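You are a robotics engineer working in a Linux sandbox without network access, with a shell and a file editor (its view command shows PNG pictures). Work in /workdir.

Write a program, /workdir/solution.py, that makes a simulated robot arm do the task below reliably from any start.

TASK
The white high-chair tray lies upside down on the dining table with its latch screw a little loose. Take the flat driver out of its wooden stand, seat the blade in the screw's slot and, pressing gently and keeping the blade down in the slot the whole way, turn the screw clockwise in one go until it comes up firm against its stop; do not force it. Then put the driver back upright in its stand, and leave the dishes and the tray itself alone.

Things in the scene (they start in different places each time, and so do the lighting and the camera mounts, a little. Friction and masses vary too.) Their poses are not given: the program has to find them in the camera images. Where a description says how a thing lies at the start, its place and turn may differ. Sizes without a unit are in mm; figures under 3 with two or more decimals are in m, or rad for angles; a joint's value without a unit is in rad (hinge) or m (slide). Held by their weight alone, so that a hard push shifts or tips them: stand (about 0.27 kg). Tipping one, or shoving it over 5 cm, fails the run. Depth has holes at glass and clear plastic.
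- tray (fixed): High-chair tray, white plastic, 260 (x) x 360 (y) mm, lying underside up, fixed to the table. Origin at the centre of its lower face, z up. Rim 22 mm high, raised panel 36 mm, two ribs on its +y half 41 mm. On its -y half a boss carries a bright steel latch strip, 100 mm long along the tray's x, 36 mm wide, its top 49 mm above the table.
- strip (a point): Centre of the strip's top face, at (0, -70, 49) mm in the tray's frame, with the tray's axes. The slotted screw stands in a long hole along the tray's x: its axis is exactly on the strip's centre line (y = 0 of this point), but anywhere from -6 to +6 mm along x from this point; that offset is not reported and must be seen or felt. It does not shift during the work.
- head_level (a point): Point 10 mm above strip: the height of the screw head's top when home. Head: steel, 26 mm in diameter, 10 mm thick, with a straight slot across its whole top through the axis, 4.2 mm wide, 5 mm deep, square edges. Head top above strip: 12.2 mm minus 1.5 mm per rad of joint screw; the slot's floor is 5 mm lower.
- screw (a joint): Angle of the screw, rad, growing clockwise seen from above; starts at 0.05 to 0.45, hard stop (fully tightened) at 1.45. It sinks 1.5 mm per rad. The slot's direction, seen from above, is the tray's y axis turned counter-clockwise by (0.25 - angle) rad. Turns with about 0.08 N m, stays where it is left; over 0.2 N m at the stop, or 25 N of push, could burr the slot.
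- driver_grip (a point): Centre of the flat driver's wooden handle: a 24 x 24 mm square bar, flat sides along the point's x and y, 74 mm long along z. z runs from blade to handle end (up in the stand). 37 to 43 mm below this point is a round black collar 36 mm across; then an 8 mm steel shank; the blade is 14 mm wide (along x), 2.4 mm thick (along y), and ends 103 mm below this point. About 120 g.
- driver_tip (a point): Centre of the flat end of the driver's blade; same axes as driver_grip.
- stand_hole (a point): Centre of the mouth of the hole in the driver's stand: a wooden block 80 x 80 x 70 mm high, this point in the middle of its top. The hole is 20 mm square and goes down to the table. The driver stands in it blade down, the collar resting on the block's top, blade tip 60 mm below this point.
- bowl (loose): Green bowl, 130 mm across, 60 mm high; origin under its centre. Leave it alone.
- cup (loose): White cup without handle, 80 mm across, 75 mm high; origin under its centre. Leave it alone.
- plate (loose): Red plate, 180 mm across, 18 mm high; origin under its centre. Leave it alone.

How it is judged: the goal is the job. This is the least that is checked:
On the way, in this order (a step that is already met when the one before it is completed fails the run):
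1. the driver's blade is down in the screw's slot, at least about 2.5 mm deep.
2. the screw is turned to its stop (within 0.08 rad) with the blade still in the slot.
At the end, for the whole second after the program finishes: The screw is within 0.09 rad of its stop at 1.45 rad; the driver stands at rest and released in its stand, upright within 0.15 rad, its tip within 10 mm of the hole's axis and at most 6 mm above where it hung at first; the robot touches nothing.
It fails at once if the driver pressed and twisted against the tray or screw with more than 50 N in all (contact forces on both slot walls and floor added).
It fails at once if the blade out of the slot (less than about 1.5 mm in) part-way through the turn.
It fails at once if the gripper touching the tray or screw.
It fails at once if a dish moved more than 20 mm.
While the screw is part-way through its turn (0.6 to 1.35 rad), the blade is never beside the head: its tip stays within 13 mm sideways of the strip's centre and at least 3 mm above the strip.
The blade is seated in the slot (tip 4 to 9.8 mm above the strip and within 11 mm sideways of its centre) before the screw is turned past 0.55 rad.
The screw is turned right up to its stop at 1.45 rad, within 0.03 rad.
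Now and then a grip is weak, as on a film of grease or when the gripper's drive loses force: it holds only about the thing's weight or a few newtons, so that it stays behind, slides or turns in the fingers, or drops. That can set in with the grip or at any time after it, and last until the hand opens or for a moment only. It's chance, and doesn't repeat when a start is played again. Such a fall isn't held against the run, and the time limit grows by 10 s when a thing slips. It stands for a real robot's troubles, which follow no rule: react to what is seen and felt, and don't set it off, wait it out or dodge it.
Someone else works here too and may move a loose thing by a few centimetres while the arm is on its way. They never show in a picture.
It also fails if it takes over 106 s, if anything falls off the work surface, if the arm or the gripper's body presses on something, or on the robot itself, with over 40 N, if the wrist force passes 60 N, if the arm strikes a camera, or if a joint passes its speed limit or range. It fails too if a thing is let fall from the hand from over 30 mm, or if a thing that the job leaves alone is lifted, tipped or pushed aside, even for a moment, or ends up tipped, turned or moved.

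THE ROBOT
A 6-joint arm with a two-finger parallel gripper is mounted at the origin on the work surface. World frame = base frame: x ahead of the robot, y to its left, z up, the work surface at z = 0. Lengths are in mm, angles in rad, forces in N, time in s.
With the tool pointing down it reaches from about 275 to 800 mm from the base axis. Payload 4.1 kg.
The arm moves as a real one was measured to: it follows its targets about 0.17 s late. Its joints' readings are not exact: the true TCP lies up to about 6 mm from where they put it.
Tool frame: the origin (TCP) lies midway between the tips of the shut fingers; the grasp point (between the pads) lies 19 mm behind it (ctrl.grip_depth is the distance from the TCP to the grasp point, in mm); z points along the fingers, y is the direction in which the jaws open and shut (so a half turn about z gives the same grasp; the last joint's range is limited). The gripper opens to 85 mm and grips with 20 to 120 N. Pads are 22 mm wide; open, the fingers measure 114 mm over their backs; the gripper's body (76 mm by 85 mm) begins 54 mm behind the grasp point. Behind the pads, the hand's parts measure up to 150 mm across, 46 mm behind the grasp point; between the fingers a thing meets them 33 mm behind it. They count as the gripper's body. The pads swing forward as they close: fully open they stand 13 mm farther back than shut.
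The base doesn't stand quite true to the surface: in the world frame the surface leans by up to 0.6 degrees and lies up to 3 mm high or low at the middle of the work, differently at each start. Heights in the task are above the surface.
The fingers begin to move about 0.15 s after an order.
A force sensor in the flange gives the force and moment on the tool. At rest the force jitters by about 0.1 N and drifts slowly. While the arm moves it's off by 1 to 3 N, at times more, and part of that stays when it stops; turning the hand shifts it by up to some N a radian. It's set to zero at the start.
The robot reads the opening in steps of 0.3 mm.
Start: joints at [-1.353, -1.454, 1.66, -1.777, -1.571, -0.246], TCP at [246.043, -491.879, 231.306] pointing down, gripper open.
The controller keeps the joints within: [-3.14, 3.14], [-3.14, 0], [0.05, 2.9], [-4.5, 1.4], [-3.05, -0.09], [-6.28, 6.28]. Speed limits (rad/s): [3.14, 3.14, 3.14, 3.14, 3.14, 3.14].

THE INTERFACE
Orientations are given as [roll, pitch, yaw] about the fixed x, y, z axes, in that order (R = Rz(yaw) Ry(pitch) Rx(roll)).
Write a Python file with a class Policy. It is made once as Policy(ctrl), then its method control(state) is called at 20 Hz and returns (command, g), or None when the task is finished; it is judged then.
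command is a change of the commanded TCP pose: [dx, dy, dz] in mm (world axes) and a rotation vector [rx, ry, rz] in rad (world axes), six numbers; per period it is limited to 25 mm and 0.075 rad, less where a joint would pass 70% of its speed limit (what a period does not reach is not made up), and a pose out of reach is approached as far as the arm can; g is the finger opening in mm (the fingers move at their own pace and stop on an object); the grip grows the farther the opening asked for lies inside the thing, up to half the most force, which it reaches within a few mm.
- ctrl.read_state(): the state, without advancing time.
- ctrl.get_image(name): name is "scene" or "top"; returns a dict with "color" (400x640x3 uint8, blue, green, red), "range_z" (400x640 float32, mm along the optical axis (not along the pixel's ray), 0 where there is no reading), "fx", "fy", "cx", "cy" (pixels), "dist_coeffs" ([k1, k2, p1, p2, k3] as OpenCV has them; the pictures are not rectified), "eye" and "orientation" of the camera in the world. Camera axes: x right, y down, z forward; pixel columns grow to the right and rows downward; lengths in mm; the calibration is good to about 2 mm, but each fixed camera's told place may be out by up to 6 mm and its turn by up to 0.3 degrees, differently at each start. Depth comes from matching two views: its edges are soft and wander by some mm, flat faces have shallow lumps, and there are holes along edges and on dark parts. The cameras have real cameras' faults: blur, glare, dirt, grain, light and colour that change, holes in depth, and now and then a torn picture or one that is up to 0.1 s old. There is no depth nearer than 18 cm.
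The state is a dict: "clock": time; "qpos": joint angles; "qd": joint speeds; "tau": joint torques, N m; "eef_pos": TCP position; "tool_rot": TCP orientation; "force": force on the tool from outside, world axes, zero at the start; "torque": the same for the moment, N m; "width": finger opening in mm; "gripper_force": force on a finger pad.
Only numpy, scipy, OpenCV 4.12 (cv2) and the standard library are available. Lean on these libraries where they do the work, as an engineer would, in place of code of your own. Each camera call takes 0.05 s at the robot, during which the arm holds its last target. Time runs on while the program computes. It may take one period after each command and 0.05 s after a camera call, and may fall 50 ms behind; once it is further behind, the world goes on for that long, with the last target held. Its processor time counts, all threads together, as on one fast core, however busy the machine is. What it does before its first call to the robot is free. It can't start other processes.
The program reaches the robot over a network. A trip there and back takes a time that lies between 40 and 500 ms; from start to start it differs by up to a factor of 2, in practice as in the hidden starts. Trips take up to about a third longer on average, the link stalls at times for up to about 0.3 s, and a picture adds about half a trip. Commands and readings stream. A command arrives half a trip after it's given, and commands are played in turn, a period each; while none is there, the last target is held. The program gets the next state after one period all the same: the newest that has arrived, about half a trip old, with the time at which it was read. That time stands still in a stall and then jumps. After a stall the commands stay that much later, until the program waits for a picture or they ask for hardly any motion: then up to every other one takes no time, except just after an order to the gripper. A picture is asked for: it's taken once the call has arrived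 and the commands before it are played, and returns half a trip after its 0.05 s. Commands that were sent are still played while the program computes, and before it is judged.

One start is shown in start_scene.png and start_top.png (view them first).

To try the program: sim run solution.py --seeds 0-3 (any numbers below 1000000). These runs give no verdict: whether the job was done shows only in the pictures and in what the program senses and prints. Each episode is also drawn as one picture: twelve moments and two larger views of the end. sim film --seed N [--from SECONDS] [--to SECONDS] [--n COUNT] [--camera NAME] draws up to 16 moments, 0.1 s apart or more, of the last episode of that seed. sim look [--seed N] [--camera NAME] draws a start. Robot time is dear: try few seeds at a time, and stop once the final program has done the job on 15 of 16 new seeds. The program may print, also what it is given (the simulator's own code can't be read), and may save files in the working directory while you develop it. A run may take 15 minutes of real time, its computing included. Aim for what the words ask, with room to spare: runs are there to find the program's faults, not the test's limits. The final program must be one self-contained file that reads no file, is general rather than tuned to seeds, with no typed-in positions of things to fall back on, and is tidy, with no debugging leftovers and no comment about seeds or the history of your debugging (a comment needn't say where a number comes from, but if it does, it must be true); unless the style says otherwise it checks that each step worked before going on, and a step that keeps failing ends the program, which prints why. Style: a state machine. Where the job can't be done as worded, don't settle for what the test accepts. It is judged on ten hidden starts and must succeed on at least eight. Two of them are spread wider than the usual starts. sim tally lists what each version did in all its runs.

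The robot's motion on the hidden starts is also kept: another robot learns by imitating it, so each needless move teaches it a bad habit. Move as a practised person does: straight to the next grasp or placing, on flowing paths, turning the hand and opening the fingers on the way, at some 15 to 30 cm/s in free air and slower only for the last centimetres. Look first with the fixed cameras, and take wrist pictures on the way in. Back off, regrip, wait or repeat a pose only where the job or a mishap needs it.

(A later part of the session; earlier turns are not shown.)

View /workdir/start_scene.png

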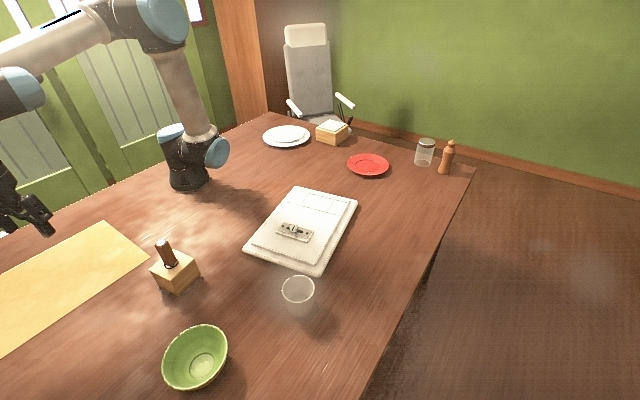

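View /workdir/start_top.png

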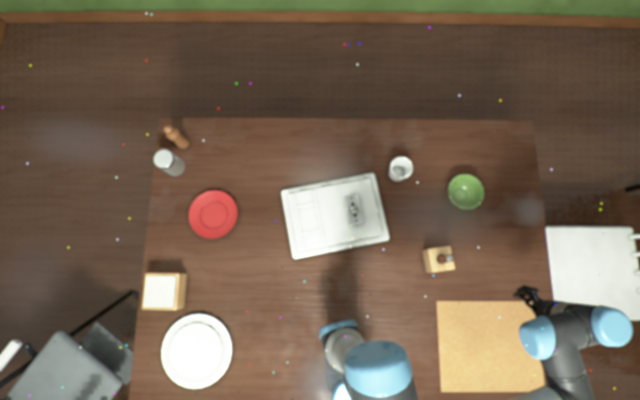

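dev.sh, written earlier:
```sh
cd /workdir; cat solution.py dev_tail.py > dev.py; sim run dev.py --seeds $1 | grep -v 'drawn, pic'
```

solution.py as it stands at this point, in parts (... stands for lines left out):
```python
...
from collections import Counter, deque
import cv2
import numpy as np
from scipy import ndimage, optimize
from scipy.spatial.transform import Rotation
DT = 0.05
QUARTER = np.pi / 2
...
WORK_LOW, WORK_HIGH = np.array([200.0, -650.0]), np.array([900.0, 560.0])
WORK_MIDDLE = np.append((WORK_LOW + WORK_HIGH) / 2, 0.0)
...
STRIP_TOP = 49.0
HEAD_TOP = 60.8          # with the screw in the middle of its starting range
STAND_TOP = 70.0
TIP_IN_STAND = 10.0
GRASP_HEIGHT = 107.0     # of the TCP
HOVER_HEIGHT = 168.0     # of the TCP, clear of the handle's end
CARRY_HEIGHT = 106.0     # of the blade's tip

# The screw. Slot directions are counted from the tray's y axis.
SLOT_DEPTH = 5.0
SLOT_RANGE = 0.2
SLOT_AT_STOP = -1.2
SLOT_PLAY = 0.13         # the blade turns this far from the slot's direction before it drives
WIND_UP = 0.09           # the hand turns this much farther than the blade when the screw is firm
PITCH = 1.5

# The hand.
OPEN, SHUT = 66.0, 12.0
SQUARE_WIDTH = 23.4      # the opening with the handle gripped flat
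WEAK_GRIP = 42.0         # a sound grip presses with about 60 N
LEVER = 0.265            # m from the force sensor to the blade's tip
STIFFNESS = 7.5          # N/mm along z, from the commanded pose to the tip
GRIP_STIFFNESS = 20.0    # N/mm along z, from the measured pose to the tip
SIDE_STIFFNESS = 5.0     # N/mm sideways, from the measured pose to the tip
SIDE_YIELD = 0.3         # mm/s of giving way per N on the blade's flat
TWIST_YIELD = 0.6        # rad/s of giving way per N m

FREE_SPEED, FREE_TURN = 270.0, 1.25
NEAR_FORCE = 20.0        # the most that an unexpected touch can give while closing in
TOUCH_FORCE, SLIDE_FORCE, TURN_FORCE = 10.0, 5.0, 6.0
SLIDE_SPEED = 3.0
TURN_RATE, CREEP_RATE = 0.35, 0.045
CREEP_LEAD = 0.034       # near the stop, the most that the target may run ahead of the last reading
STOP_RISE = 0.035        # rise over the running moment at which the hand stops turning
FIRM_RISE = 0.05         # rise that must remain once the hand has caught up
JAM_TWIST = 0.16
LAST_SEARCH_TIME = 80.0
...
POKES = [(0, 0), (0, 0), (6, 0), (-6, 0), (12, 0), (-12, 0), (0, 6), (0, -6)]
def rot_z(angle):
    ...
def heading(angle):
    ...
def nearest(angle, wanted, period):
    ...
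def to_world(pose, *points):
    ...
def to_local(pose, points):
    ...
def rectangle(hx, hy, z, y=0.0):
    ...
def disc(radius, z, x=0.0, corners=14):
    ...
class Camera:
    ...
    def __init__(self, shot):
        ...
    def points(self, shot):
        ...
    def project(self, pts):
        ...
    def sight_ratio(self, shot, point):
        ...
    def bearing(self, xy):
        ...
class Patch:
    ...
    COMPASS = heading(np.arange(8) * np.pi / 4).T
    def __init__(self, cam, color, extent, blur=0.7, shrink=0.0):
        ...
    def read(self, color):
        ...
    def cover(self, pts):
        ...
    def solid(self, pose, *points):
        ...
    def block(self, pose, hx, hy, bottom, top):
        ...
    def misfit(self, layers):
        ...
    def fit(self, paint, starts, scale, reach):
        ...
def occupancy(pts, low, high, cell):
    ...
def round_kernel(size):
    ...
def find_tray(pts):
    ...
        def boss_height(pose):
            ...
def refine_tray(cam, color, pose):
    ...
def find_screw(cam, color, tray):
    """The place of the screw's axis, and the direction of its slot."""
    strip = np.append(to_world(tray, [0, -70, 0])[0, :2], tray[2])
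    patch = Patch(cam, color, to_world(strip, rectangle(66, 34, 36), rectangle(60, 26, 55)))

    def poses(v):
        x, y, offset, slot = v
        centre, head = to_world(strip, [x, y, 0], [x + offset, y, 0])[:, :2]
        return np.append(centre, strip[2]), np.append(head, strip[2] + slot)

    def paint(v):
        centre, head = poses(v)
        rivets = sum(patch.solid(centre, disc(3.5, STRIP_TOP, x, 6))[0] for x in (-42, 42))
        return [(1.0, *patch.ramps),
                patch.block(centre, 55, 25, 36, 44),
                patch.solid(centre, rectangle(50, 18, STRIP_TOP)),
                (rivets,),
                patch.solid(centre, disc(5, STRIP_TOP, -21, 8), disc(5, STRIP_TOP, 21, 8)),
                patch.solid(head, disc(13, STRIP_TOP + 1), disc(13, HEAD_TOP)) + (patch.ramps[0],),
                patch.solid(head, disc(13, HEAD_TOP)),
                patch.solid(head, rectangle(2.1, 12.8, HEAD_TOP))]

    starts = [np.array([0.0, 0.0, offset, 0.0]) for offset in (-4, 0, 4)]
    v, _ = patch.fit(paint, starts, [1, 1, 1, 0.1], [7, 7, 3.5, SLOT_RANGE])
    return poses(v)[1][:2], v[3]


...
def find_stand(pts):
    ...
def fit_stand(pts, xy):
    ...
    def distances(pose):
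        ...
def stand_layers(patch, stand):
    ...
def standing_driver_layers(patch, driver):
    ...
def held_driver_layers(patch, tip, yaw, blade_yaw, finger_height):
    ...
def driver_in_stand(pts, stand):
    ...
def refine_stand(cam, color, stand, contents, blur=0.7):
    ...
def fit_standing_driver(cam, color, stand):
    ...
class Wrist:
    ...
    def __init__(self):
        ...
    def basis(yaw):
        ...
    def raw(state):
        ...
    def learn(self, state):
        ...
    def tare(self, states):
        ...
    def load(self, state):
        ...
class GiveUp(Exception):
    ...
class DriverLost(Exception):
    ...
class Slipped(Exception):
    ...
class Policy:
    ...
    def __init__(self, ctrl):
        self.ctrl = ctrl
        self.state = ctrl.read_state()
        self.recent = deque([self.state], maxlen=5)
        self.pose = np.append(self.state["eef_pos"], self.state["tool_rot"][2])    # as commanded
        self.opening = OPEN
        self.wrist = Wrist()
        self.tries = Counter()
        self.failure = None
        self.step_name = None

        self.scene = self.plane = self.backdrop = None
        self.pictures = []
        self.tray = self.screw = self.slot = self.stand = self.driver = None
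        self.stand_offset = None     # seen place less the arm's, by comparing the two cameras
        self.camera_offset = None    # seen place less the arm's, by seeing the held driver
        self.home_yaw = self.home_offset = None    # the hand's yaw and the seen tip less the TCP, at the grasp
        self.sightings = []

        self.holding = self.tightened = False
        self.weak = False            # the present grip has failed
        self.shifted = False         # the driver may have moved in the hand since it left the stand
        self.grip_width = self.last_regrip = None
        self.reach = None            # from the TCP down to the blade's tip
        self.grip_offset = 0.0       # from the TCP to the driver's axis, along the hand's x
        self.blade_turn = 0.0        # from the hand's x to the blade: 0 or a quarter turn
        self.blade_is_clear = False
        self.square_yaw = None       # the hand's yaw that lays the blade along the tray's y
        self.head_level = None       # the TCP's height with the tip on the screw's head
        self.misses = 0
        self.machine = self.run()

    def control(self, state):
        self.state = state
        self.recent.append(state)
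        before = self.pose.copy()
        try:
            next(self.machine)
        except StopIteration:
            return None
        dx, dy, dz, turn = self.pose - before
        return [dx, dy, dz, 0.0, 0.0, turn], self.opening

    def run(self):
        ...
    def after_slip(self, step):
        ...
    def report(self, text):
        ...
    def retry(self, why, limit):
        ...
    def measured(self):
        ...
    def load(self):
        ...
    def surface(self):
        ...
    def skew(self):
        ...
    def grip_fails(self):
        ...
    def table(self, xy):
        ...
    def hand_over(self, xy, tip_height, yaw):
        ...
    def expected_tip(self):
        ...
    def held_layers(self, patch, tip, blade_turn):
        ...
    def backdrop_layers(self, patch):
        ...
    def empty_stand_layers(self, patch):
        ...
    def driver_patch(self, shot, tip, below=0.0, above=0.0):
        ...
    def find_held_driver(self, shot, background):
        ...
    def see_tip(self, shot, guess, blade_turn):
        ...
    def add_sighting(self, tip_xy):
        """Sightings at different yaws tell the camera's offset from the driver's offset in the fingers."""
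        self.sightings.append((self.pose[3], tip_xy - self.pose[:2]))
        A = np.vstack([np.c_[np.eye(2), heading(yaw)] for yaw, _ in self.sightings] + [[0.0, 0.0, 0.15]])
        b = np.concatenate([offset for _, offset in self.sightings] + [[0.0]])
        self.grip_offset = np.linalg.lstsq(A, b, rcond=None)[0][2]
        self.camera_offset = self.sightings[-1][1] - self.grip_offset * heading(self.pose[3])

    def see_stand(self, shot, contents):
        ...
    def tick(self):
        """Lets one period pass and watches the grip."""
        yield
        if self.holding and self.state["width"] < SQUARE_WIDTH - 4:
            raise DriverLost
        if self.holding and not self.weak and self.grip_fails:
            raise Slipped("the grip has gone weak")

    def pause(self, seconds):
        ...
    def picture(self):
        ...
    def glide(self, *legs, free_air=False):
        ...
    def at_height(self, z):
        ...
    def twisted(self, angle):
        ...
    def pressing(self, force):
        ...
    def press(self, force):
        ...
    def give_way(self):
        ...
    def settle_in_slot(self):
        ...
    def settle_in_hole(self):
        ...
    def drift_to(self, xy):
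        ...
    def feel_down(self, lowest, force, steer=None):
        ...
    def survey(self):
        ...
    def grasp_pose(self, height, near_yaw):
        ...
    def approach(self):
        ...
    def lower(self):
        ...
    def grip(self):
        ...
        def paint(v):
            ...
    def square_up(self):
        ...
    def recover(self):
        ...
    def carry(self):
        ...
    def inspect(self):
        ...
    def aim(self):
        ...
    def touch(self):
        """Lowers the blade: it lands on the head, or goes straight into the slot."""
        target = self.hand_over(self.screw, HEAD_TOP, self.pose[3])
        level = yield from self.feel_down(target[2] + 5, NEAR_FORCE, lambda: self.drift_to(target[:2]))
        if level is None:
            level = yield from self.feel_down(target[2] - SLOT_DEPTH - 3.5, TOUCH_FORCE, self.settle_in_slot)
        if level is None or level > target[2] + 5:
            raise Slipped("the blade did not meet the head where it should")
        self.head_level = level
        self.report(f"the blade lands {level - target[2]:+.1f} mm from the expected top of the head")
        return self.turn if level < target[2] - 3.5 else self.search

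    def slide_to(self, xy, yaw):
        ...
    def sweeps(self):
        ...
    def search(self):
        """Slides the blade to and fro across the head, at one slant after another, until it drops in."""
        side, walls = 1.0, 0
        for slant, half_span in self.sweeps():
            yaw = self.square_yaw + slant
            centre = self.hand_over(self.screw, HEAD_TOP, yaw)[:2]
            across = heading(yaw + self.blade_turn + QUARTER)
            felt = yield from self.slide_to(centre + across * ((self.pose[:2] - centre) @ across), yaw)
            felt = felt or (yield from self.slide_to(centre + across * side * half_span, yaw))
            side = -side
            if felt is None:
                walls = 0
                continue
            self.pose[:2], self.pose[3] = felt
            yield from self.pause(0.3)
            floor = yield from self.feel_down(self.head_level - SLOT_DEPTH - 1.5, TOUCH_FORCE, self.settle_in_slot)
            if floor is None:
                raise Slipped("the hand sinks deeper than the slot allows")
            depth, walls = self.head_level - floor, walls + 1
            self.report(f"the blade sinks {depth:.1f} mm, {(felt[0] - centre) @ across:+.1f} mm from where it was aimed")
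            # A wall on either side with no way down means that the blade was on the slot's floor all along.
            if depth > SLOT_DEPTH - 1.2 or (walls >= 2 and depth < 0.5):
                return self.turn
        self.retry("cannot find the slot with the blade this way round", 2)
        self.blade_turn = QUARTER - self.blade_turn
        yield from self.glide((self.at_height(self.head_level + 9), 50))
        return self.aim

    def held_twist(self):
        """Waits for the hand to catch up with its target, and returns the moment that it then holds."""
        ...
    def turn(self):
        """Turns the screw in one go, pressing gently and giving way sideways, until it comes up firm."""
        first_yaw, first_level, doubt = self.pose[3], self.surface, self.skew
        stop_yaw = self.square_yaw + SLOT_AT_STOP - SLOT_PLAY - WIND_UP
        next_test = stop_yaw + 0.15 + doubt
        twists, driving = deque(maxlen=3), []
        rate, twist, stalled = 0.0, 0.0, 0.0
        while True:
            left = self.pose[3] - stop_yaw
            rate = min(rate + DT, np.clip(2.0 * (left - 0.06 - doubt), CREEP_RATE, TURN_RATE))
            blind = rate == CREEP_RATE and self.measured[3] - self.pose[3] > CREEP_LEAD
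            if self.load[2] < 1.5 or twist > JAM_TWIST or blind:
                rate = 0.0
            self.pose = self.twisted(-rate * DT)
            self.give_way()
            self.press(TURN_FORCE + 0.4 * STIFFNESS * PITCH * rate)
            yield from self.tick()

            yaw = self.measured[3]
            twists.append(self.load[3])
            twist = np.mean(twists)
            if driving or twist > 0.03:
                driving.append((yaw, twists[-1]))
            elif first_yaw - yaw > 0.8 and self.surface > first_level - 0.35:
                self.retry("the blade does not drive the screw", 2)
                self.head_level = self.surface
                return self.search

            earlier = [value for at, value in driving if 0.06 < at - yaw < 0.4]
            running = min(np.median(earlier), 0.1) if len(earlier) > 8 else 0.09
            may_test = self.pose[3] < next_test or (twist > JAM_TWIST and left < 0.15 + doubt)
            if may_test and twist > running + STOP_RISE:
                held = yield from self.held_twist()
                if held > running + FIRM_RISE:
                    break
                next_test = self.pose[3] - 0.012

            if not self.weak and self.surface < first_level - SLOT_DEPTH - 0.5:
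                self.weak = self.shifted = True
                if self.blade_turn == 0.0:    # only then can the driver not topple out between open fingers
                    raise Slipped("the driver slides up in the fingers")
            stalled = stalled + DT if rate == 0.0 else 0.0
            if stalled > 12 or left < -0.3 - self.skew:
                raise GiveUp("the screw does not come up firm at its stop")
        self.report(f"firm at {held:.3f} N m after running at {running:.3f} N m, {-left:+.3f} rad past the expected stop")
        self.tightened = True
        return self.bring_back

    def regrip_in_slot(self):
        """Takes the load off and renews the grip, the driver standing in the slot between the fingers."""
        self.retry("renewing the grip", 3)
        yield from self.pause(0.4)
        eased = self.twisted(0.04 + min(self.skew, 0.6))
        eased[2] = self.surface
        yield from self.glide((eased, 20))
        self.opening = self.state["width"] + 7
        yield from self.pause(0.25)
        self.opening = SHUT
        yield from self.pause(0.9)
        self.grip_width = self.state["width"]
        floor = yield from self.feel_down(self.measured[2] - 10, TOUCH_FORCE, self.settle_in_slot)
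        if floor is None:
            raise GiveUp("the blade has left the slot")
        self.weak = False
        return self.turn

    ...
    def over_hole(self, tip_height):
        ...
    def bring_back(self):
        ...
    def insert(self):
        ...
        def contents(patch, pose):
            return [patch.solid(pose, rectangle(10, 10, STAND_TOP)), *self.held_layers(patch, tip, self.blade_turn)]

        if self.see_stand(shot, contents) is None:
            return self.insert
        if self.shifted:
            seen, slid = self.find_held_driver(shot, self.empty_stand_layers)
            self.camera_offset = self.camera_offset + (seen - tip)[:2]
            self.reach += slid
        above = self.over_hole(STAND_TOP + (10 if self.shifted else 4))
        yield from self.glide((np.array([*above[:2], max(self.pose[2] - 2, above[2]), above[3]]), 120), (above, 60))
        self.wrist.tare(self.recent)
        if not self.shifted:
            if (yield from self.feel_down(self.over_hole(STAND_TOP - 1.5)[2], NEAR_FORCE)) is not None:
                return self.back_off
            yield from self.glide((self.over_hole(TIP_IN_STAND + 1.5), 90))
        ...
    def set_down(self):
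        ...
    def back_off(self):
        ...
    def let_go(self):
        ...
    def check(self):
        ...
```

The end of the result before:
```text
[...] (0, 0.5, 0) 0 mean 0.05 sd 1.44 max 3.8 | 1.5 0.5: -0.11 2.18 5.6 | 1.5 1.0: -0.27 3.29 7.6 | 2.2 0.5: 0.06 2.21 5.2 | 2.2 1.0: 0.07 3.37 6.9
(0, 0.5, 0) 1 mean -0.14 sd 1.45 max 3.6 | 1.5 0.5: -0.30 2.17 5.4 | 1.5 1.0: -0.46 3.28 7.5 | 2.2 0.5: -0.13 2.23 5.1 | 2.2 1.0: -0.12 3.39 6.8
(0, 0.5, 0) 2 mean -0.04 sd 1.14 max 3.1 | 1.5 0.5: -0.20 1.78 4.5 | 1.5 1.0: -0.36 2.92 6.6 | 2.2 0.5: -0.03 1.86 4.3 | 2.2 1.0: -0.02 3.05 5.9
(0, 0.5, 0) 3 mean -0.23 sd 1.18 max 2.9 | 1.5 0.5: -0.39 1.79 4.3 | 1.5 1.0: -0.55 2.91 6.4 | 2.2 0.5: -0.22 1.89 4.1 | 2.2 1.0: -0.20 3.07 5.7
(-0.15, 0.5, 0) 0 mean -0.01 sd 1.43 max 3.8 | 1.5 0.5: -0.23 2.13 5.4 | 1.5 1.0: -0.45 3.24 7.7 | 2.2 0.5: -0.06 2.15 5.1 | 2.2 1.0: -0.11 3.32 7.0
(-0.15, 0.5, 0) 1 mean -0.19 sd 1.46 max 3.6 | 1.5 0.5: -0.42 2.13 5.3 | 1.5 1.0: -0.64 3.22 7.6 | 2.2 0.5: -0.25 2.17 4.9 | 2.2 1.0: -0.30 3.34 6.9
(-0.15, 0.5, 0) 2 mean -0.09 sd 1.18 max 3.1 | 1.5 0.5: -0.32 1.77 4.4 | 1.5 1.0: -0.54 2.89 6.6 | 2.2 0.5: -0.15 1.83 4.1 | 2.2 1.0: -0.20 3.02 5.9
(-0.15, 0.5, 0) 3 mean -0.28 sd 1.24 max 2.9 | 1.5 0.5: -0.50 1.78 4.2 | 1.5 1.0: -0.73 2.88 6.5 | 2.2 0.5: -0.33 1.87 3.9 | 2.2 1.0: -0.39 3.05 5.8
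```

```bash
cd /workdir; python3 - <<'E'
s=open('/workdir/solution.py').read()
def rep(a,b):
    global s
    assert s.count(a)==1,a
    s=s.replace(a,b)
rep("rectangle(66, 34, 36), rectangle(60, 26, 55)))","rectangle(66, 34, 36), rectangle(60, 26, 55)), blur=0.5)")
rep(" + (patch.ramps[0],),",",")
rep('''    # as commanded
''','''    # the hand's target
        self.sent = self.pose.copy()
''')
rep('''        before = self.pose.copy()
        try:''','''        try:''')
rep('''        dx, dy, dz, turn = self.pose - before
''','''        step = np.clip(self.pose - self.sent, -LARGEST_STEP, LARGEST_STEP)
        self.sent += step
        dx, dy, dz, turn = step
''')
rep("FREE_SPEED, FREE_TURN = 270.0, 1.25\n","LARGEST_STEP = np.array([14.0, 14.0, 14.0, 0.07])    # per period; the controller drops what exceeds its limits\nFREE_SPEED, FREE_TURN = 270.0, 1.25\n")
rep('''        self.grip_offset = np.linalg.lstsq(A, b, rcond=None)[0][2]
        self.camera_offset = self.sightings[-1][1] - self.grip_offset * heading(self.pose[3])
''','''        solution = np.linalg.lstsq(A, b, rcond=None)[0]
        self.camera_offset, self.grip_offset = solution[:2], solution[2]
''')
rep('''        if self.holding and self.state["width"] < SQUARE_WIDTH - 4:
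            raise DriverLost
        if self.holding and not self.weak and self.grip_fails:
''','''        if not self.holding:
            return
        if self.state["width"] < SQUARE_WIDTH - 4:
            raise DriverLost
        self.shifted |= self.state["gripper_force"] < WEAK_GRIP
        if not self.weak and self.grip_fails:
''')
rep('''        self.head_level = level
        self.report(f"the blade lands {level - target[2]:+.1f} mm from the expected top of the head")
        return self.turn if level < target[2] - 3.5 else self.search
''','''        self.head_level, surprise = level, level - target[2]
        self.report(f"the blade lands {surprise:+.1f} mm from the expected top of the head")
        if surprise < -3.5:
            return self.turn
        # A tip that was lower than thought was also farther along the camera's line of sight.
        sight = np.append(self.screw, HEAD_TOP + 60) - self.scene.eye
        self.camera_offset = self.camera_offset - sight[:2] / sight[2] * max(surprise, -1.5)
        return self.search
''')
rep("        side, walls = 1.0, 0\n","        side, walls = None, 0\n")
rep('''            felt = yield from self.slide_to(centre + across * ((self.pose[:2] - centre) @ across), yaw)
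''','''            offset = (self.pose[:2] - centre) @ across
            side = -np.copysign(1.0, side or offset)
            felt = yield from self.slide_to(centre + across * offset, yaw)
''')
rep("            side = -side\n","")
rep('''            if floor is None:
                raise Slipped("the hand sinks deeper than the slot allows")
            depth, walls = self.head_level - floor, walls + 1
            self.report(f"the blade sinks {depth:.1f} mm, {(felt[0] - centre) @ across:+.1f} mm from where it was aimed")
''','''            offset = (felt[0] - centre) @ across
            if floor is None and abs(offset) < 3:
                raise Slipped("the hand sinks deeper than the slot allows")
            if floor is None:
                self.retry("the blade has slid off the head", 2)
                self.screw = self.screw + across * (offset - np.copysign(HEAD_RADIUS, offset))
                return self.lift_off
            depth, walls = self.head_level - floor, walls + 1
            self.report(f"the blade sinks {depth:.1f} mm, {offset:+.1f} mm from where it was aimed")
''')
rep('''        self.blade_turn = QUARTER - self.blade_turn
        yield from''','''        self.blade_turn = QUARTER - self.blade_turn
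        return self.lift_off

    def lift_off(self):
        """Raises the blade clear of the head, to aim anew."""
        yield from''')
rep("SLOT_DEPTH = 5.0\n","HEAD_RADIUS = 13.0\nHEAD_SINK = 1.8          # from the middle of the starting range to the stop\nSLOT_DEPTH = 5.0\n")
s=s.replace("disc(13, STRIP_TOP + 1), disc(13, HEAD_TOP)","disc(HEAD_RADIUS, STRIP_TOP + 1), disc(HEAD_RADIUS, HEAD_TOP)").replace("disc(13, HEAD_TOP)","disc(HEAD_RADIUS, HEAD_TOP)")
rep('''        self.report(f"firm at {held:.3f} N m after running at {running:.3f} N m, {-left:+.3f} rad past the expected stop")
''','''        self.report(f"firm at {held:.3f} N m (running {running:.3f}), {-left:+.3f} rad past the expected stop")
        floor = self.hand_over(self.screw, HEAD_TOP - SLOT_DEPTH - HEAD_SINK, 0.0)[2]
        self.shifted |= self.surface > floor + 3.0
''')
rep("self.over_hole(TIP_IN_STAND + 1.5), 90","self.over_hole(TIP_IN_STAND + 2.5), 90")
open('/workdir/solution.py','w').write(s)
E
awk 'length>120{print FILENAME": "FNR": "length}' solution.py; sed -n '1,75p;412,1100p' solution.py
```

```bash
cd /workdir; bash dev.sh 16,25,27,28
```

```text
"""Tightens the latch screw of the high-chair tray with the flat driver.

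The fixed cameras find the tray, the screw and the driver. The scene camera then sees the held
driver next to the screw, so that camera and arm errors cancel; touch finds the slot and the stop.

Lengths are in mm, angles in rad, forces in N, moments in N m. A pose on the table is (x, y, yaw);
a pose of the hand, which always points down, is (x, y, z, yaw). "Seen" coordinates are the scene
camera's, with z measured from the table.
"""
from collections import Counter, deque

import cv2
import numpy as np
from scipy import ndimage, optimize
from scipy.spatial.transform import Rotation

DT = 0.05
QUARTER = np.pi / 2

# The part of the table that is searched.
WORK_LOW, WORK_HIGH = np.array([200.0, -650.0]), np.array([900.0, 560.0])
WORK_MIDDLE = np.append((WORK_LOW + WORK_HIGH) / 2, 0.0)

# Heights above the table.
STRIP_TOP = 49.0
HEAD_TOP = 60.8          # with the screw in the middle of its starting range
STAND_TOP = 70.0
TIP_IN_STAND = 10.0
GRASP_HEIGHT = 107.0     # of the TCP
HOVER_HEIGHT = 168.0     # of the TCP, clear of the handle's end
CARRY_HEIGHT = 106.0     # of the blade's tip

# The screw. Slot directions are counted from the tray's y axis.
HEAD_RADIUS = 13.0
HEAD_SINK = 1.8          # from the middle of the starting range to the stop
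SLOT_DEPTH = 5.0
SLOT_RANGE = 0.2
SLOT_AT_STOP = -1.2
SLOT_PLAY = 0.13         # the blade turns this far from the slot's direction before it drives
WIND_UP = 0.09           # the hand turns this much farther than the blade when the screw is firm
PITCH = 1.5

# The hand.
OPEN, SHUT = 66.0, 12.0
SQUARE_WIDTH = 23.4      # the opening with the handle gripped flat
WEAK_GRIP = 42.0         # a sound grip presses with about 60 N
LEVER = 0.265            # m from the force sensor to the blade's tip
STIFFNESS = 7.5          # N/mm along z, from the commanded pose to the tip
GRIP_STIFFNESS = 20.0    # N/mm along z, from the measured pose to the tip
SIDE_STIFFNESS = 5.0     # N/mm sideways, from the measured pose to the tip
SIDE_YIELD = 0.3         # mm/s of giving way per N on the blade's flat
TWIST_YIELD = 0.6        # rad/s of giving way per N m

LARGEST_STEP = np.array([14.0, 14.0, 14.0, 0.07])    # per period; the controller drops what exceeds its limits
FREE_SPEED, FREE_TURN = 270.0, 1.25
NEAR_FORCE = 20.0        # the most that an unexpected touch can give while closing in
TOUCH_FORCE, SLIDE_FORCE, TURN_FORCE = 10.0, 5.0, 6.0
SLIDE_SPEED = 3.0
TURN_RATE, CREEP_RATE = 0.35, 0.045
CREEP_LEAD = 0.034       # near the stop, the most that the target may run ahead of the last reading
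STOP_RISE = 0.035        # rise over the running moment at which the hand stops turning
FIRM_RISE = 0.05         # rise that must remain once the hand has caught up
JAM_TWIST = 0.16
LAST_SEARCH_TIME = 80.0
# Places around the stand's hole to try after a miss, along the hand's x and y.
POKES = [(0, 0), (0, 0), (6, 0), (-6, 0), (12, 0), (-12, 0), (0, 6), (0, -6)]


# ---------------------------------------------------------------- geometry

def rot_z(angle):
    c, s = np.cos(angle), np.sin(angle)
    return np.array([[c, -s, 0.0], [s, c, 0.0], [0.0, 0.0, 1.0]])


    """The fingers have closed on nothing."""


class Slipped(Exception):
    """The grip has gone weak, or the driver has moved in it."""


class Policy:
    """Each state is a generator that yields once per period and returns the next state.

    survey > approach > lower > grip > carry > inspect > aim > touch > (search) > turn
           > bring_back > insert > set_down > let_go > check
    After a slip the driver is put back and taken anew, or, during the turn, regripped in the slot.
    """

    def __init__(self, ctrl):
        self.ctrl = ctrl
        self.state = ctrl.read_state()
        self.recent = deque([self.state], maxlen=5)
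        self.pose = np.append(self.state["eef_pos"], self.state["tool_rot"][2])    # the hand's target
        self.sent = self.pose.copy()
        self.opening = OPEN
        self.wrist = Wrist()
        self.tries = Counter()
        self.failure = None
        self.step_name = None

        self.scene = self.plane = self.backdrop = None
        self.pictures = []
        self.tray = self.screw = self.slot = self.stand = self.driver = None
        self.stand_offset = None     # seen place less the arm's, by comparing the two cameras
        self.camera_offset = None    # seen place less the arm's, by seeing the held driver
        self.home_yaw = self.home_offset = None    # the hand's yaw and the seen tip less the TCP, at the grasp
        self.sightings = []

        self.holding = self.tightened = False
        self.weak = False            # the present grip has failed
        self.shifted = False         # the driver may have moved in the hand since it left the stand
        self.grip_width = self.last_regrip = None
        self.reach = None            # from the TCP down to the blade's tip
        self.grip_offset = 0.0       # from the TCP to the driver's axis, along the hand's x
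        self.blade_turn = 0.0        # from the hand's x to the blade: 0 or a quarter turn
        self.blade_is_clear = False
        self.square_yaw = None       # the hand's yaw that lays the blade along the tray's y
        self.head_level = None       # the TCP's height with the tip on the screw's head
        self.misses = 0
        self.machine = self.run()

    def control(self, state):
        self.state = state
        self.recent.append(state)
        try:
            next(self.machine)
        except StopIteration:
            return None
        step = np.clip(self.pose - self.sent, -LARGEST_STEP, LARGEST_STEP)
        self.sent += step
        dx, dy, dz, turn = step
        return [dx, dy, dz, 0.0, 0.0, turn], self.opening

    def run(self):
        step = self.survey
        while step is not None:
            self.step_name = step.__name__
            try:
                step = yield from step()
            except DriverLost:
                step = self.recover
            except Slipped as why:
                self.report(why)
                self.weak = self.shifted = True
                step = self.after_slip(step)
            except GiveUp as why:
                self.report(f"giving up: {why}")
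                can_put_back = self.holding and not self.failure and step not in (self.insert, self.set_down)
                step = self.bring_back if can_put_back else None
                self.failure = self.failure or why
        self.report(f"FAILED: {self.failure}" if self.failure else "done")

    def after_slip(self, step):
        if step == self.turn:
            return self.regrip_in_slot
        tip = self.expected_tip()
        if np.linalg.norm(tip[:2] - self.stand[:2]) < 15 and tip[2] < STAND_TOP - 2:
            return self.set_down
        return self.insert if step == self.insert else self.bring_back

    def report(self, text):
        print(f"{self.state['clock']:5.1f} s  {self.step_name}: {text}")

    def retry(self, why, limit):
        self.tries[why] += 1
        if self.tries[why] > limit:
            raise GiveUp(why)
        self.report(why)

    # ---- what is felt

    @property
    def measured(self):
        return np.append(self.state["eef_pos"], nearest(self.state["tool_rot"][2], self.pose[3], 2 * np.pi))

    @property
    def load(self):
        """The force at the tip along x, y and z, and the moment about the driver's axis."""
        fx, fy, fz, twist = self.wrist.load(self.state)
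        x, y = self.grip_offset / 1000 * heading(self.pose[3])
        return np.array([fx, fy, fz, twist - (x * fy - y * fx)])

    @property
    def surface(self):
        """The TCP's height at which the tip would just touch what it presses on now."""
        return self.measured[2] + max(self.load[2], 0.0) / GRIP_STIFFNESS

    @property
    def skew(self):
        """How far the handle is turned between the pads, one way or the other, going by the opening."""
        excess = self.state["width"] - SQUARE_WIDTH
        return 0.0 if excess < 0.15 else 0.02 + excess / 17.0

    @property
    def grip_fails(self):
        return all(state["gripper_force"] < WEAK_GRIP or state["width"] > self.grip_width + 1.0
                   for state in list(self.recent)[-3:])

    # ---- what is seen

    def table(self, xy):
        return self.plane @ np.append(xy - WORK_MIDDLE[:2], 1.0)

    def hand_over(self, xy, tip_height, yaw):
        """The hand's pose that puts the driver's tip at a height over a seen place."""
        hand = xy - self.camera_offset - self.grip_offset * heading(yaw)
        return np.array([*hand, self.table(xy) + tip_height + self.reach, yaw])

    def expected_tip(self):
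        xy = self.pose[:2] + self.camera_offset + self.grip_offset * heading(self.pose[3])
        return np.append(xy, self.pose[2] - self.reach - self.table(xy))

    def held_layers(self, patch, tip, blade_turn):
        fingers = self.pose[2] - self.table(self.pose[:2]) + 1.0
        return held_driver_layers(patch, tip, self.pose[3], self.pose[3] + blade_turn, fingers)

    def backdrop_layers(self, patch):
        return [(1.0, *patch.ramps, *patch.read(self.backdrop).T / 100)]

    def empty_stand_layers(self, patch):
        return stand_layers(patch, self.stand) + [patch.solid(self.stand, rectangle(10, 10, STAND_TOP))]

    def driver_patch(self, shot, tip, below=0.0, above=0.0):
        extent = np.r_[disc(22, -4 - below), disc(31, 50), disc(29, 70 + above)] + tip
        return Patch(self.scene, shot["color"], extent, shrink=0.3)

    def find_held_driver(self, shot, background):
        """Roughly where the held driver's tip is, and how far it has slid out of the fingers, if at all."""
        expected = self.expected_tip()
        bearing = self.scene.bearing(expected)
        moves = np.array([[*heading(bearing + QUARTER), 0.0], [0.0, 0.0, 1.0]])    # across the picture, and up it
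        patch = self.driver_patch(shot, expected, 40, 12)
        behind = background(patch)
        shift, _ = patch.fit(lambda v: behind + self.held_layers(patch, expected + v @ moves, self.blade_turn),
                             [np.array([0.0, rise]) for rise in (9, 0, -9, -20, -32)], [1, 1], [14, 7])
        tip = expected + shift @ moves
        handle = tip + [*(13 * heading(bearing)), 72.0]
        sight, ratio = handle - self.scene.eye, self.scene.sight_ratio(shot, handle)
        if ratio is not None:
            tip += sight * (ratio - 1)
        slid = expected[2] - tip[2]
        if abs(slid) > (11.0 if ratio is None else 7.0):
            return tip, slid
        return tip + sight * slid / sight[2], 0.0

    def see_tip(self, shot, guess, blade_turn):
        """The place of the held driver's tip over the tray, given its height; and the cost of that fit."""
        patch = self.driver_patch(shot, guess)
        behind = self.backdrop_layers(patch)
        return patch.fit(lambda xy: behind + self.held_layers(patch, [*xy, guess[2]], blade_turn),
                         [guess[:2]], [1, 1], [10, 10])

    def add_sighting(self, tip_xy):
        """Sightings at different yaws tell the camera's offset from the driver's offset in the fingers."""
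        self.sightings.append((self.pose[3], tip_xy - self.pose[:2]))
        A = np.vstack([np.c_[np.eye(2), heading(yaw)] for yaw, _ in self.sightings] + [[0.0, 0.0, 0.15]])
        b = np.concatenate([offset for _, offset in self.sightings] + [[0.0]])
        solution = np.linalg.lstsq(A, b, rcond=None)[0]
        self.camera_offset, self.grip_offset = solution[:2], solution[2]

    def see_stand(self, shot, contents):
        """Finds the stand again near where it was; returns how far it has moved, or None if it is not seen."""
        pts = self.scene.points(shot)
        pts = pts[np.linalg.norm(pts[:, :2] - self.stand[:2], axis=1) < 160]
        rough = fit_stand(pts, find_stand(pts))
        if rough is None:
            self.retry("cannot see the stand", 4)
            return None
        before, self.stand = self.stand, refine_stand(self.scene, shot["color"], rough, contents)
        moved = np.linalg.norm(self.stand[:2] - before[:2])
        if moved > 4:
            self.report(f"the stand has moved {moved:.0f} mm")
        return moved

    # ---- motions

    def tick(self):
        """Lets one period pass and watches the grip."""
        yield
        if not self.holding:
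            return
        if self.state["width"] < SQUARE_WIDTH - 4:
            raise DriverLost
        self.shifted |= self.state["gripper_force"] < WEAK_GRIP
        if not self.weak and self.grip_fails:
            raise Slipped("the grip has gone weak")

    def pause(self, seconds):
        for _ in range(round(seconds / DT)):
            yield from self.tick()

    def picture(self):
        """Lets the arm come to rest and takes a picture with the scene camera."""
        yield from self.pause(0.2)
        return self.ctrl.get_image("scene")

    def glide(self, *legs, free_air=False):
        """Moves through (pose, speed) legs on one path with rounded corners."""
        poses = np.array([self.pose] + [pose for pose, _ in legs])
        steps = np.diff(poses, axis=0)
        spans = np.maximum(np.linalg.norm(steps[:, :3], axis=1) / [speed for _, speed in legs],
                           np.abs(steps[:, 3]) / FREE_TURN)
        knots = np.append(0.0, np.cumsum(spans + 1e-6))
        times = np.arange(-4 * DT, knots[-1] + 5 * DT, DT)
        path = np.array([np.interp(times, knots, column) for column in poses.T]).T
        window = np.hanning(11)[1:-1]
        for pose in ndimage.convolve1d(path, window / window.sum(), axis=0, mode="nearest")[1:]:
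            self.pose = pose.copy()
            if free_air:
                self.wrist.learn(self.state)
            yield from self.tick()

    def at_height(self, z):
        return np.array([*self.pose[:2], z, self.pose[3]])

    def twisted(self, angle):
        """The hand's pose after a turn about the driver's axis."""
        yaw = self.pose[3] + angle
        return self.pose + [*(self.grip_offset * (heading(self.pose[3]) - heading(yaw))), 0.0, angle]

    def pressing(self, force):
        """The target height that gives a force. It follows the measured pose, so delays add none."""
        return self.surface - force / STIFFNESS

    def press(self, force):
        self.pose[2] += np.clip(self.pressing(force) - self.pose[2], -3.5 * DT, 3.5 * DT)

    def give_way(self):
        """One period of yielding to the force on the blade's flat."""
        normal = heading(self.pose[3] + self.blade_turn + QUARTER)
        self.pose[:2] += normal * np.clip(SIDE_YIELD * (self.load[:2] @ normal), -3.0, 3.0) * DT

    def settle_in_slot(self):
        self.give_way()
        twist = self.load[3]
        self.pose = self.twisted(TWIST_YIELD * (twist - np.clip(twist, -0.02, 0.02)) * DT)

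    def settle_in_hole(self):
        self.pose[:2] += np.clip(2 * SIDE_YIELD * self.load[:2], -4.0, 4.0) * DT
< truncated lines 342-463 >
...t does.
            way = np.copysign(1.0, nearest(self.pose[3] - self.scene.bearing(self.pose), 0.0, QUARTER))
        else:
            way, skew = self.last_regrip
            way = way if self.skew < skew else -way
        self.last_regrip = way, self.skew
        turned = self.twisted(way * min(self.skew, 0.5))
        self.opening = 42.0
        yield from self.pause(0.2)
        yield from self.glide((turned, FREE_SPEED))
        return self.grip

    def recover(self):
        """The driver has left the fingers: it is taken again if it has stayed in the stand."""
        self.holding = False
        self.retry("the driver has slipped out of the fingers", 3)
        yield from self.tick()
        return self.let_go

    # ---- states: the screw

    def carry(self):
        """Brings the driver over the screw, its blade either flat or edge-on to the camera."""
        yaw = nearest(self.scene.bearing(self.screw), self.pose[3] + 0.6, QUARTER)
        yield from self.glide((self.at_height(self.pose[2] + CARRY_HEIGHT - TIP_IN_STAND), 200),
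                              (self.hand_over(self.screw, CARRY_HEIGHT, yaw), FREE_SPEED), free_air=True)
        return self.inspect

    def inspect(self):
        """Sees how the driver sits in the hand and which way its blade lies."""
        shot = yield from self.picture()
        tip, slid = self.find_held_driver(shot, self.backdrop_layers)
        if slid:
            raise Slipped(f"the driver has slid {slid:.0f} mm in the fingers")
        fits = {turn: self.see_tip(shot, tip, turn) for turn in (0.0, QUARTER)}
        self.blade_turn = min(fits, key=lambda turn: fits[turn][1])
        self.blade_is_clear = abs(fits[0.0][1] - fits[QUARTER][1]) > 20
        self.sightings = []
        self.add_sighting(fits[self.blade_turn][0])
        return self.aim

    def aim(self):
        """Lines the blade up over the slot and takes a second look from close by."""
        self.square_yaw = nearest(self.tray[2] + QUARTER - self.blade_turn, self.pose[3], np.pi)
        yaw = self.square_yaw + np.clip(self.slot, -0.15, 0.15)
        yield from self.glide((self.hand_over(self.screw, HEAD_TOP + 9, yaw), 100), free_air=True)
        shot = yield from self.picture()
        self.add_sighting(self.see_tip(shot, self.expected_tip(), self.blade_turn)[0])
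        yield from self.tick()
        self.wrist.tare(list(self.recent)[-3:])
        return self.touch

    def touch(self):
        """Lowers the blade: it lands on the head, or goes straight into the slot."""
        target = self.hand_over(self.screw, HEAD_TOP, self.pose[3])
        level = yield from self.feel_down(target[2] + 5, NEAR_FORCE, lambda: self.drift_to(target[:2]))
        if level is None:
            level = yield from self.feel_down(target[2] - SLOT_DEPTH - 3.5, TOUCH_FORCE, self.settle_in_slot)
        if level is None or level > target[2] + 5:
            raise Slipped("the blade did not meet the head where it should")
        self.head_level, surprise = level, level - target[2]
        self.report(f"the blade lands {surprise:+.1f} mm from the expected top of the head")
        if surprise < -3.5:
            return self.turn
        # A tip that was lower than thought was also farther along the camera's line of sight.
        sight = np.append(self.screw, HEAD_TOP + 60) - self.scene.eye
        self.camera_offset = self.camera_offset - sight[:2] / sight[2] * max(surprise, -1.5)
        return self.search

    def slide_to(self, xy, yaw):
        """Slides the blade over the head; returns the hand's place and yaw where the slot was felt, or None."""
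        while self.state["clock"] < LAST_SEARCH_TIME:
            step = np.array([*xy, self.pose[2], yaw]) - self.pose
            periods = max(np.linalg.norm(step[:2]) / SLIDE_SPEED, abs(step[3]) / 0.5) / DT
            if periods < 1e-3:
                return None
            self.pose += step / max(periods, 1.0)
            self.press(SLIDE_FORCE)
            yield from self.tick()
            load = self.load
            if self.surface < self.head_level - 0.4 or np.linalg.norm(load[:2]) > 2.0 + 0.35 * load[2]:
                return self.measured[:2] + load[:2] / SIDE_STIFFNESS, self.measured[3]
            self.head_level += 0.05 * (self.surface - self.head_level)
        raise GiveUp("no time left to find the slot")

    def sweeps(self):
        """The slants and half spans to try, the likeliest first."""
        best = np.clip(self.slot, -0.15, 0.15)
        slants = [best + 0.1 * k for k in (0, -1, 1, -2, 2, -3, 3, -4, 4)]
        slants = [slant for slant in slants if abs(slant) < SLOT_RANGE + self.skew + 0.02]
        half_spans = (5.5, 8.5) if self.blade_is_clear else (5.5,)
        return [(best, 2.8), (best, 5.5)] + [(slant, half_span) for half_span in half_spans for slant in slants]

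    def search(self):
        """Slides the blade to and fro across the head, at one slant after another, until it drops in."""
        side, walls = None, 0
        for slant, half_span in self.sweeps():
            yaw = self.square_yaw + slant
            centre = self.hand_over(self.screw, HEAD_TOP, yaw)[:2]
            across = heading(yaw + self.blade_turn + QUARTER)
            offset = (self.pose[:2] - centre) @ across
            side = -np.copysign(1.0, side or offset)
            felt = yield from self.slide_to(centre + across * offset, yaw)
            felt = felt or (yield from self.slide_to(centre + across * side * half_span, yaw))
            if felt is None:
                walls = 0
                continue
            self.pose[:2], self.pose[3] = felt
            yield from self.pause(0.3)
            floor = yield from self.feel_down(self.head_level - SLOT_DEPTH - 1.5, TOUCH_FORCE, self.settle_in_slot)
            offset = (felt[0] - centre) @ across
            if floor is None and abs(offset) < 3:
                raise Slipped("the hand sinks deeper than the slot allows")
            if floor is None:
                self.retry("the blade has slid off the head", 2)
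                self.screw = self.screw + across * (offset - np.copysign(HEAD_RADIUS, offset))
                return self.lift_off
            depth, walls = self.head_level - floor, walls + 1
            self.report(f"the blade sinks {depth:.1f} mm, {offset:+.1f} mm from where it was aimed")
            # A wall on either side with no way down means that the blade was on the slot's floor all along.
            if depth > SLOT_DEPTH - 1.2 or (walls >= 2 and depth < 0.5):
                return self.turn
        self.retry("cannot find the slot with the blade this way round", 2)
        self.blade_turn = QUARTER - self.blade_turn
        return self.lift_off

    def lift_off(self):
        """Raises the blade clear of the head, to aim anew."""
        yield from self.glide((self.at_height(self.head_level + 9), 50))
        return self.aim

    def held_twist(self):
        """Waits for the hand to catch up with its target, and returns the moment that it then holds."""
        for _ in range(round(1.0 / DT)):
            if self.measured[3] - self.pose[3] < 0.008:
                break
            yield from self.tick()
        twists = []
        for _ in range(4):
            yield from self.tick()
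            twists.append(self.load[3])
        return np.mean(twists)

    def turn(self):
        """Turns the screw in one go, pressing gently and giving way sideways, until it comes up firm."""
        first_yaw, first_level, doubt = self.pose[3], self.surface, self.skew
        stop_yaw = self.square_yaw + SLOT_AT_STOP - SLOT_PLAY - WIND_UP
        next_test = stop_yaw + 0.15 + doubt
        twists, driving = deque(maxlen=3), []
        rate, twist, stalled = 0.0, 0.0, 0.0
        while True:
            left = self.pose[3] - stop_yaw
            rate = min(rate + DT, np.clip(2.0 * (left - 0.06 - doubt), CREEP_RATE, TURN_RATE))
            blind = rate == CREEP_RATE and self.measured[3] - self.pose[3] > CREEP_LEAD
            if self.load[2] < 1.5 or twist > JAM_TWIST or blind:
                rate = 0.0
            self.pose = self.twisted(-rate * DT)
            self.give_way()
            self.press(TURN_FORCE + 0.4 * STIFFNESS * PITCH * rate)
            yield from self.tick()

            yaw = self.measured[3]
            twists.append(self.load[3])
            twist = np.mean(twists)
            if driving or twist > 0.03:
                driving.append((yaw, twists[-1]))
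            elif first_yaw - yaw > 0.8 and self.surface > first_level - 0.35:
                self.retry("the blade does not drive the screw", 2)
                self.head_level = self.surface
                return self.search

            earlier = [value for at, value in driving if 0.06 < at - yaw < 0.4]
            running = min(np.median(earlier), 0.1) if len(earlier) > 8 else 0.09
            may_test = self.pose[3] < next_test or (twist > JAM_TWIST and left < 0.15 + doubt)
            if may_test and twist > running + STOP_RISE:
                held = yield from self.held_twist()
                if held > running + FIRM_RISE:
                    break
                next_test = self.pose[3] - 0.012

            if not self.weak and self.surface < first_level - SLOT_DEPTH - 0.5:
                self.weak = self.shifted = True
                if self.blade_turn == 0.0:    # only then can the driver not topple out between open fingers
                    raise Slipped("the driver slides up in the fingers")
            stalled = stalled + DT if rate == 0.0 else 0.0
            if stalled > 12 or left < -0.3 - self.skew:
                raise GiveUp("the screw does not come up firm at its stop")
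        self.report(f"firm at {held:.3f} N m (running {running:.3f}), {-left:+.3f} rad past the expected stop")
        floor = self.hand_over(self.screw, HEAD_TOP - SLOT_DEPTH - HEAD_SINK, 0.0)[2]
        self.shifted |= self.surface > floor + 3.0
        self.tightened = True
        return self.bring_back

    def regrip_in_slot(self):
        """Takes the load off and renews the grip, the driver standing in the slot between the fingers."""
        self.retry("renewing the grip", 3)
        yield from self.pause(0.4)
        eased = self.twisted(0.04 + min(self.skew, 0.6))
        eased[2] = self.surface
        yield from self.glide((eased, 20))
        self.opening = self.state["width"] + 7
        yield from self.pause(0.25)
        self.opening = SHUT
        yield from self.pause(0.9)
        self.grip_width = self.state["width"]
        floor = yield from self.feel_down(self.measured[2] - 10, TOUCH_FORCE, self.settle_in_slot)
        if floor is None:
            raise GiveUp("the blade has left the slot")
        self.weak = False
        return self.turn

    # ---- states: putting the driver back

    def over_hole(self, tip_height):
        poke = to_world((0, 0, self.home_yaw), [*POKES[self.misses], 0])[0, :2]
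        return self.hand_over(self.stand[:2] + poke, tip_height, self.home_yaw)

    def bring_back(self):
        """Eases the twist, draws the blade out and carries the driver over the stand."""
        self.camera_offset = self.home_offset - self.grip_offset * heading(self.home_yaw)
        spare = 32.0 if self.shifted else 0.0    # a driver that has slipped may hang lower
        clear = self.table(self.pose[:2]) + self.reach + CARRY_HEIGHT + spare
        legs = []
        if self.expected_tip()[2] < HEAD_TOP:
            eased = self.twisted(0.09) + [0, 0, 1, 0]
            legs = [(eased, 5), (eased + [0, 0, 9, 0], 40)]
        start = legs[-1][0] if legs else self.pose
        yield from self.glide(*legs, (np.array([*start[:2], clear, start[3]]), 200),
                              (self.over_hole(CARRY_HEIGHT - 8 + spare), FREE_SPEED),
                              (self.over_hole(STAND_TOP + 12 + spare), 120))
        return self.insert

    def insert(self):
        """Looks where the hole is now and feels the blade through its mouth."""
        shot = yield from self.picture()
        tip = self.expected_tip()

        def contents(patch, pose):
            return [patch.solid(pose, rectangle(10, 10, STAND_TOP)), *self.held_layers(patch, tip, self.blade_turn)]

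        if self.see_stand(shot, contents) is None:
            return self.insert
        if self.shifted:
            seen, slid = self.find_held_driver(shot, self.empty_stand_layers)
            self.camera_offset = self.camera_offset + (seen - tip)[:2]
            self.reach += slid
        above = self.over_hole(STAND_TOP + (10 if self.shifted else 4))
        yield from self.glide((np.array([*above[:2], max(self.pose[2] - 2, above[2]), above[3]]), 120), (above, 60))
        self.wrist.tare(self.recent)
        if not self.shifted:
            if (yield from self.feel_down(self.over_hole(STAND_TOP - 1.5)[2], NEAR_FORCE)) is not None:
                return self.back_off
            yield from self.glide((self.over_hole(TIP_IN_STAND + 2.5), 90))
        return self.set_down

    def set_down(self):
        """Rests the collar on the stand. After a slip the whole way down the hole is felt."""
        seated = self.over_hole(TIP_IN_STAND)[2]
        if self.shifted:
            yield from self.pause(0.4)
            self.wrist.tare(self.recent)
            level = yield from self.feel_down(seated - 5, NEAR_FORCE, self.settle_in_hole)
        else:
            level = yield from self.feel_down(seated - 5, TOUCH_FORCE)
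        if level is None:    # a weak grip lets the hand slide on down the handle
            return self.let_go
        if level > self.table(self.stand[:2]) + GRASP_HEIGHT + 38:    # too high even for a driver that has slid out
            return self.back_off
        self.pose[2] = level
        return self.let_go

    def back_off(self):
        """The blade has landed on the stand's top: lifts it to look again."""
        if self.misses == len(POKES) - 1:
            self.failure = "cannot find the stand's hole"
            return None
        self.report("the blade has missed the hole")
        self.misses, self.shifted = self.misses + 1, True
        yield from self.glide((self.at_height(max(self.surface, self.over_hole(STAND_TOP)[2]) + 14), 60))
        return self.insert

    def let_go(self):
        """Opens the fingers and rises clear of the handle."""
        self.holding, self.opening = False, OPEN
        yield from self.pause(0.35)
        yield from self.glide((self.at_height(max(self.table(self.pose[:2]) + HOVER_HEIGHT, self.pose[2])), 180))
        if self.tightened or self.failure:
            return self.check
        self.retry("taking the driver anew", 4)
        return self.approach

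    def check(self):
        """Sees that the driver stands in the stand."""
        shot = yield from self.picture()
        if not driver_in_stand(self.scene.points(shot), self.stand):
            raise GiveUp("the driver is not upright in its stand")
        return None
```

```text
seed 16: ran (50.01 s, 0.96 s of it while the program computed)
  peaks (forces smoothed over 0.04 s; joint_speed as a share of its limit): {'wrist_N': 5.65, 'joint_speed': 0.39}
  printed:
     12.8 s  touch: the blade lands -0.4 mm from the expected top of the head
     13.5 s  search: the blade sinks 0.5 mm, -0.2 mm from where it was aimed
     14.0 s  search: the blade sinks 0.8 mm, -0.3 mm from where it was aimed
     14.5 s  search: the blade sinks 1.1 mm, -0.2 mm from where it was aimed
     15.0 s  search: the blade sinks 1.5 mm, -0.6 mm from where it was aimed
     15.5 s  search: the blade sinks 1.8 mm, -1.0 mm from where it was aimed
     16.0 s  search: the blade sinks 2.2 mm, -1.4 mm from where it was aimed
     16.5 s  search: the blade sinks 2.5 mm, -0.2 mm from where it was aimed
     17.0 s  search: the blade sinks 2.8 mm, -0.6 mm from where it was aimed
     17.5 s  search: the blade sinks 3.2 mm, -1.0 mm from where it was aimed
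     18.0 s  search: the blade sinks 3.5 mm, -1.4 mm from where it was aimed
     18.0 s  search: cannot find the slot with the blade this way round
     24.6 s  touch: the blade lands -4.5 mm from the expected top of the head
     38.0 s  turn: giving up: the screw does not come up firm at its stop
     48.3 s  check: FAILED: the screw does not come up firm at its stop
    log r_35524
seed 25: ran (35.84 s, 0.84 s of it while the program computed)
  peaks (forces smoothed over 0.04 s; joint_speed as a share of its limit): {'wrist_N': 13.3, 'joint_speed': 0.39}
  printed:
     13.7 s  touch: the blade lands -1.1 mm from the expected top of the head
     17.5 s  search: the blade sinks 4.9 mm, +1.1 mm from where it was aimed
     24.9 s  turn: firm at 0.170 N m (running 0.087), +0.009 rad past the expected stop
     34.0 s  check: done
    log r_35952
seed 27: ran (37.28 s, 0.87 s of it while the program computed)
  peaks (forces smoothed over 0.04 s; joint_speed as a share of its limit): {'wrist_N': 18.49, 'joint_speed': 0.38}
  printed:
      6.3 s  grip: the handle is askew in the fingers
     15.0 s  touch: the blade lands +1.4 mm from the expected top of the head
     18.7 s  search: the blade sinks 4.8 mm, -1.9 mm from where it was aimed
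     26.4 s  turn: firm at 0.149 N m (running 0.077), +0.047 rad past the expected stop
     35.5 s  check: done
    log r_34541
seed 28: ran (34.6 s, 0.78 s of it while the program computed)
  peaks (forces smoothed over 0.04 s; joint_speed as a share of its limit): {'wrist_N': 16.51, 'joint_speed': 0.37}
  printed:
     12.8 s  touch: the blade lands +0.5 mm from the expected top of the head
     16.4 s  search: the blade sinks 4.9 mm, -2.0 mm from where it was aimed
     23.4 s  turn: firm at 0.160 N m (running 0.083), +0.020 rad past the expected stop
     32.8 s  check: done
    log r_36731
4 run
```

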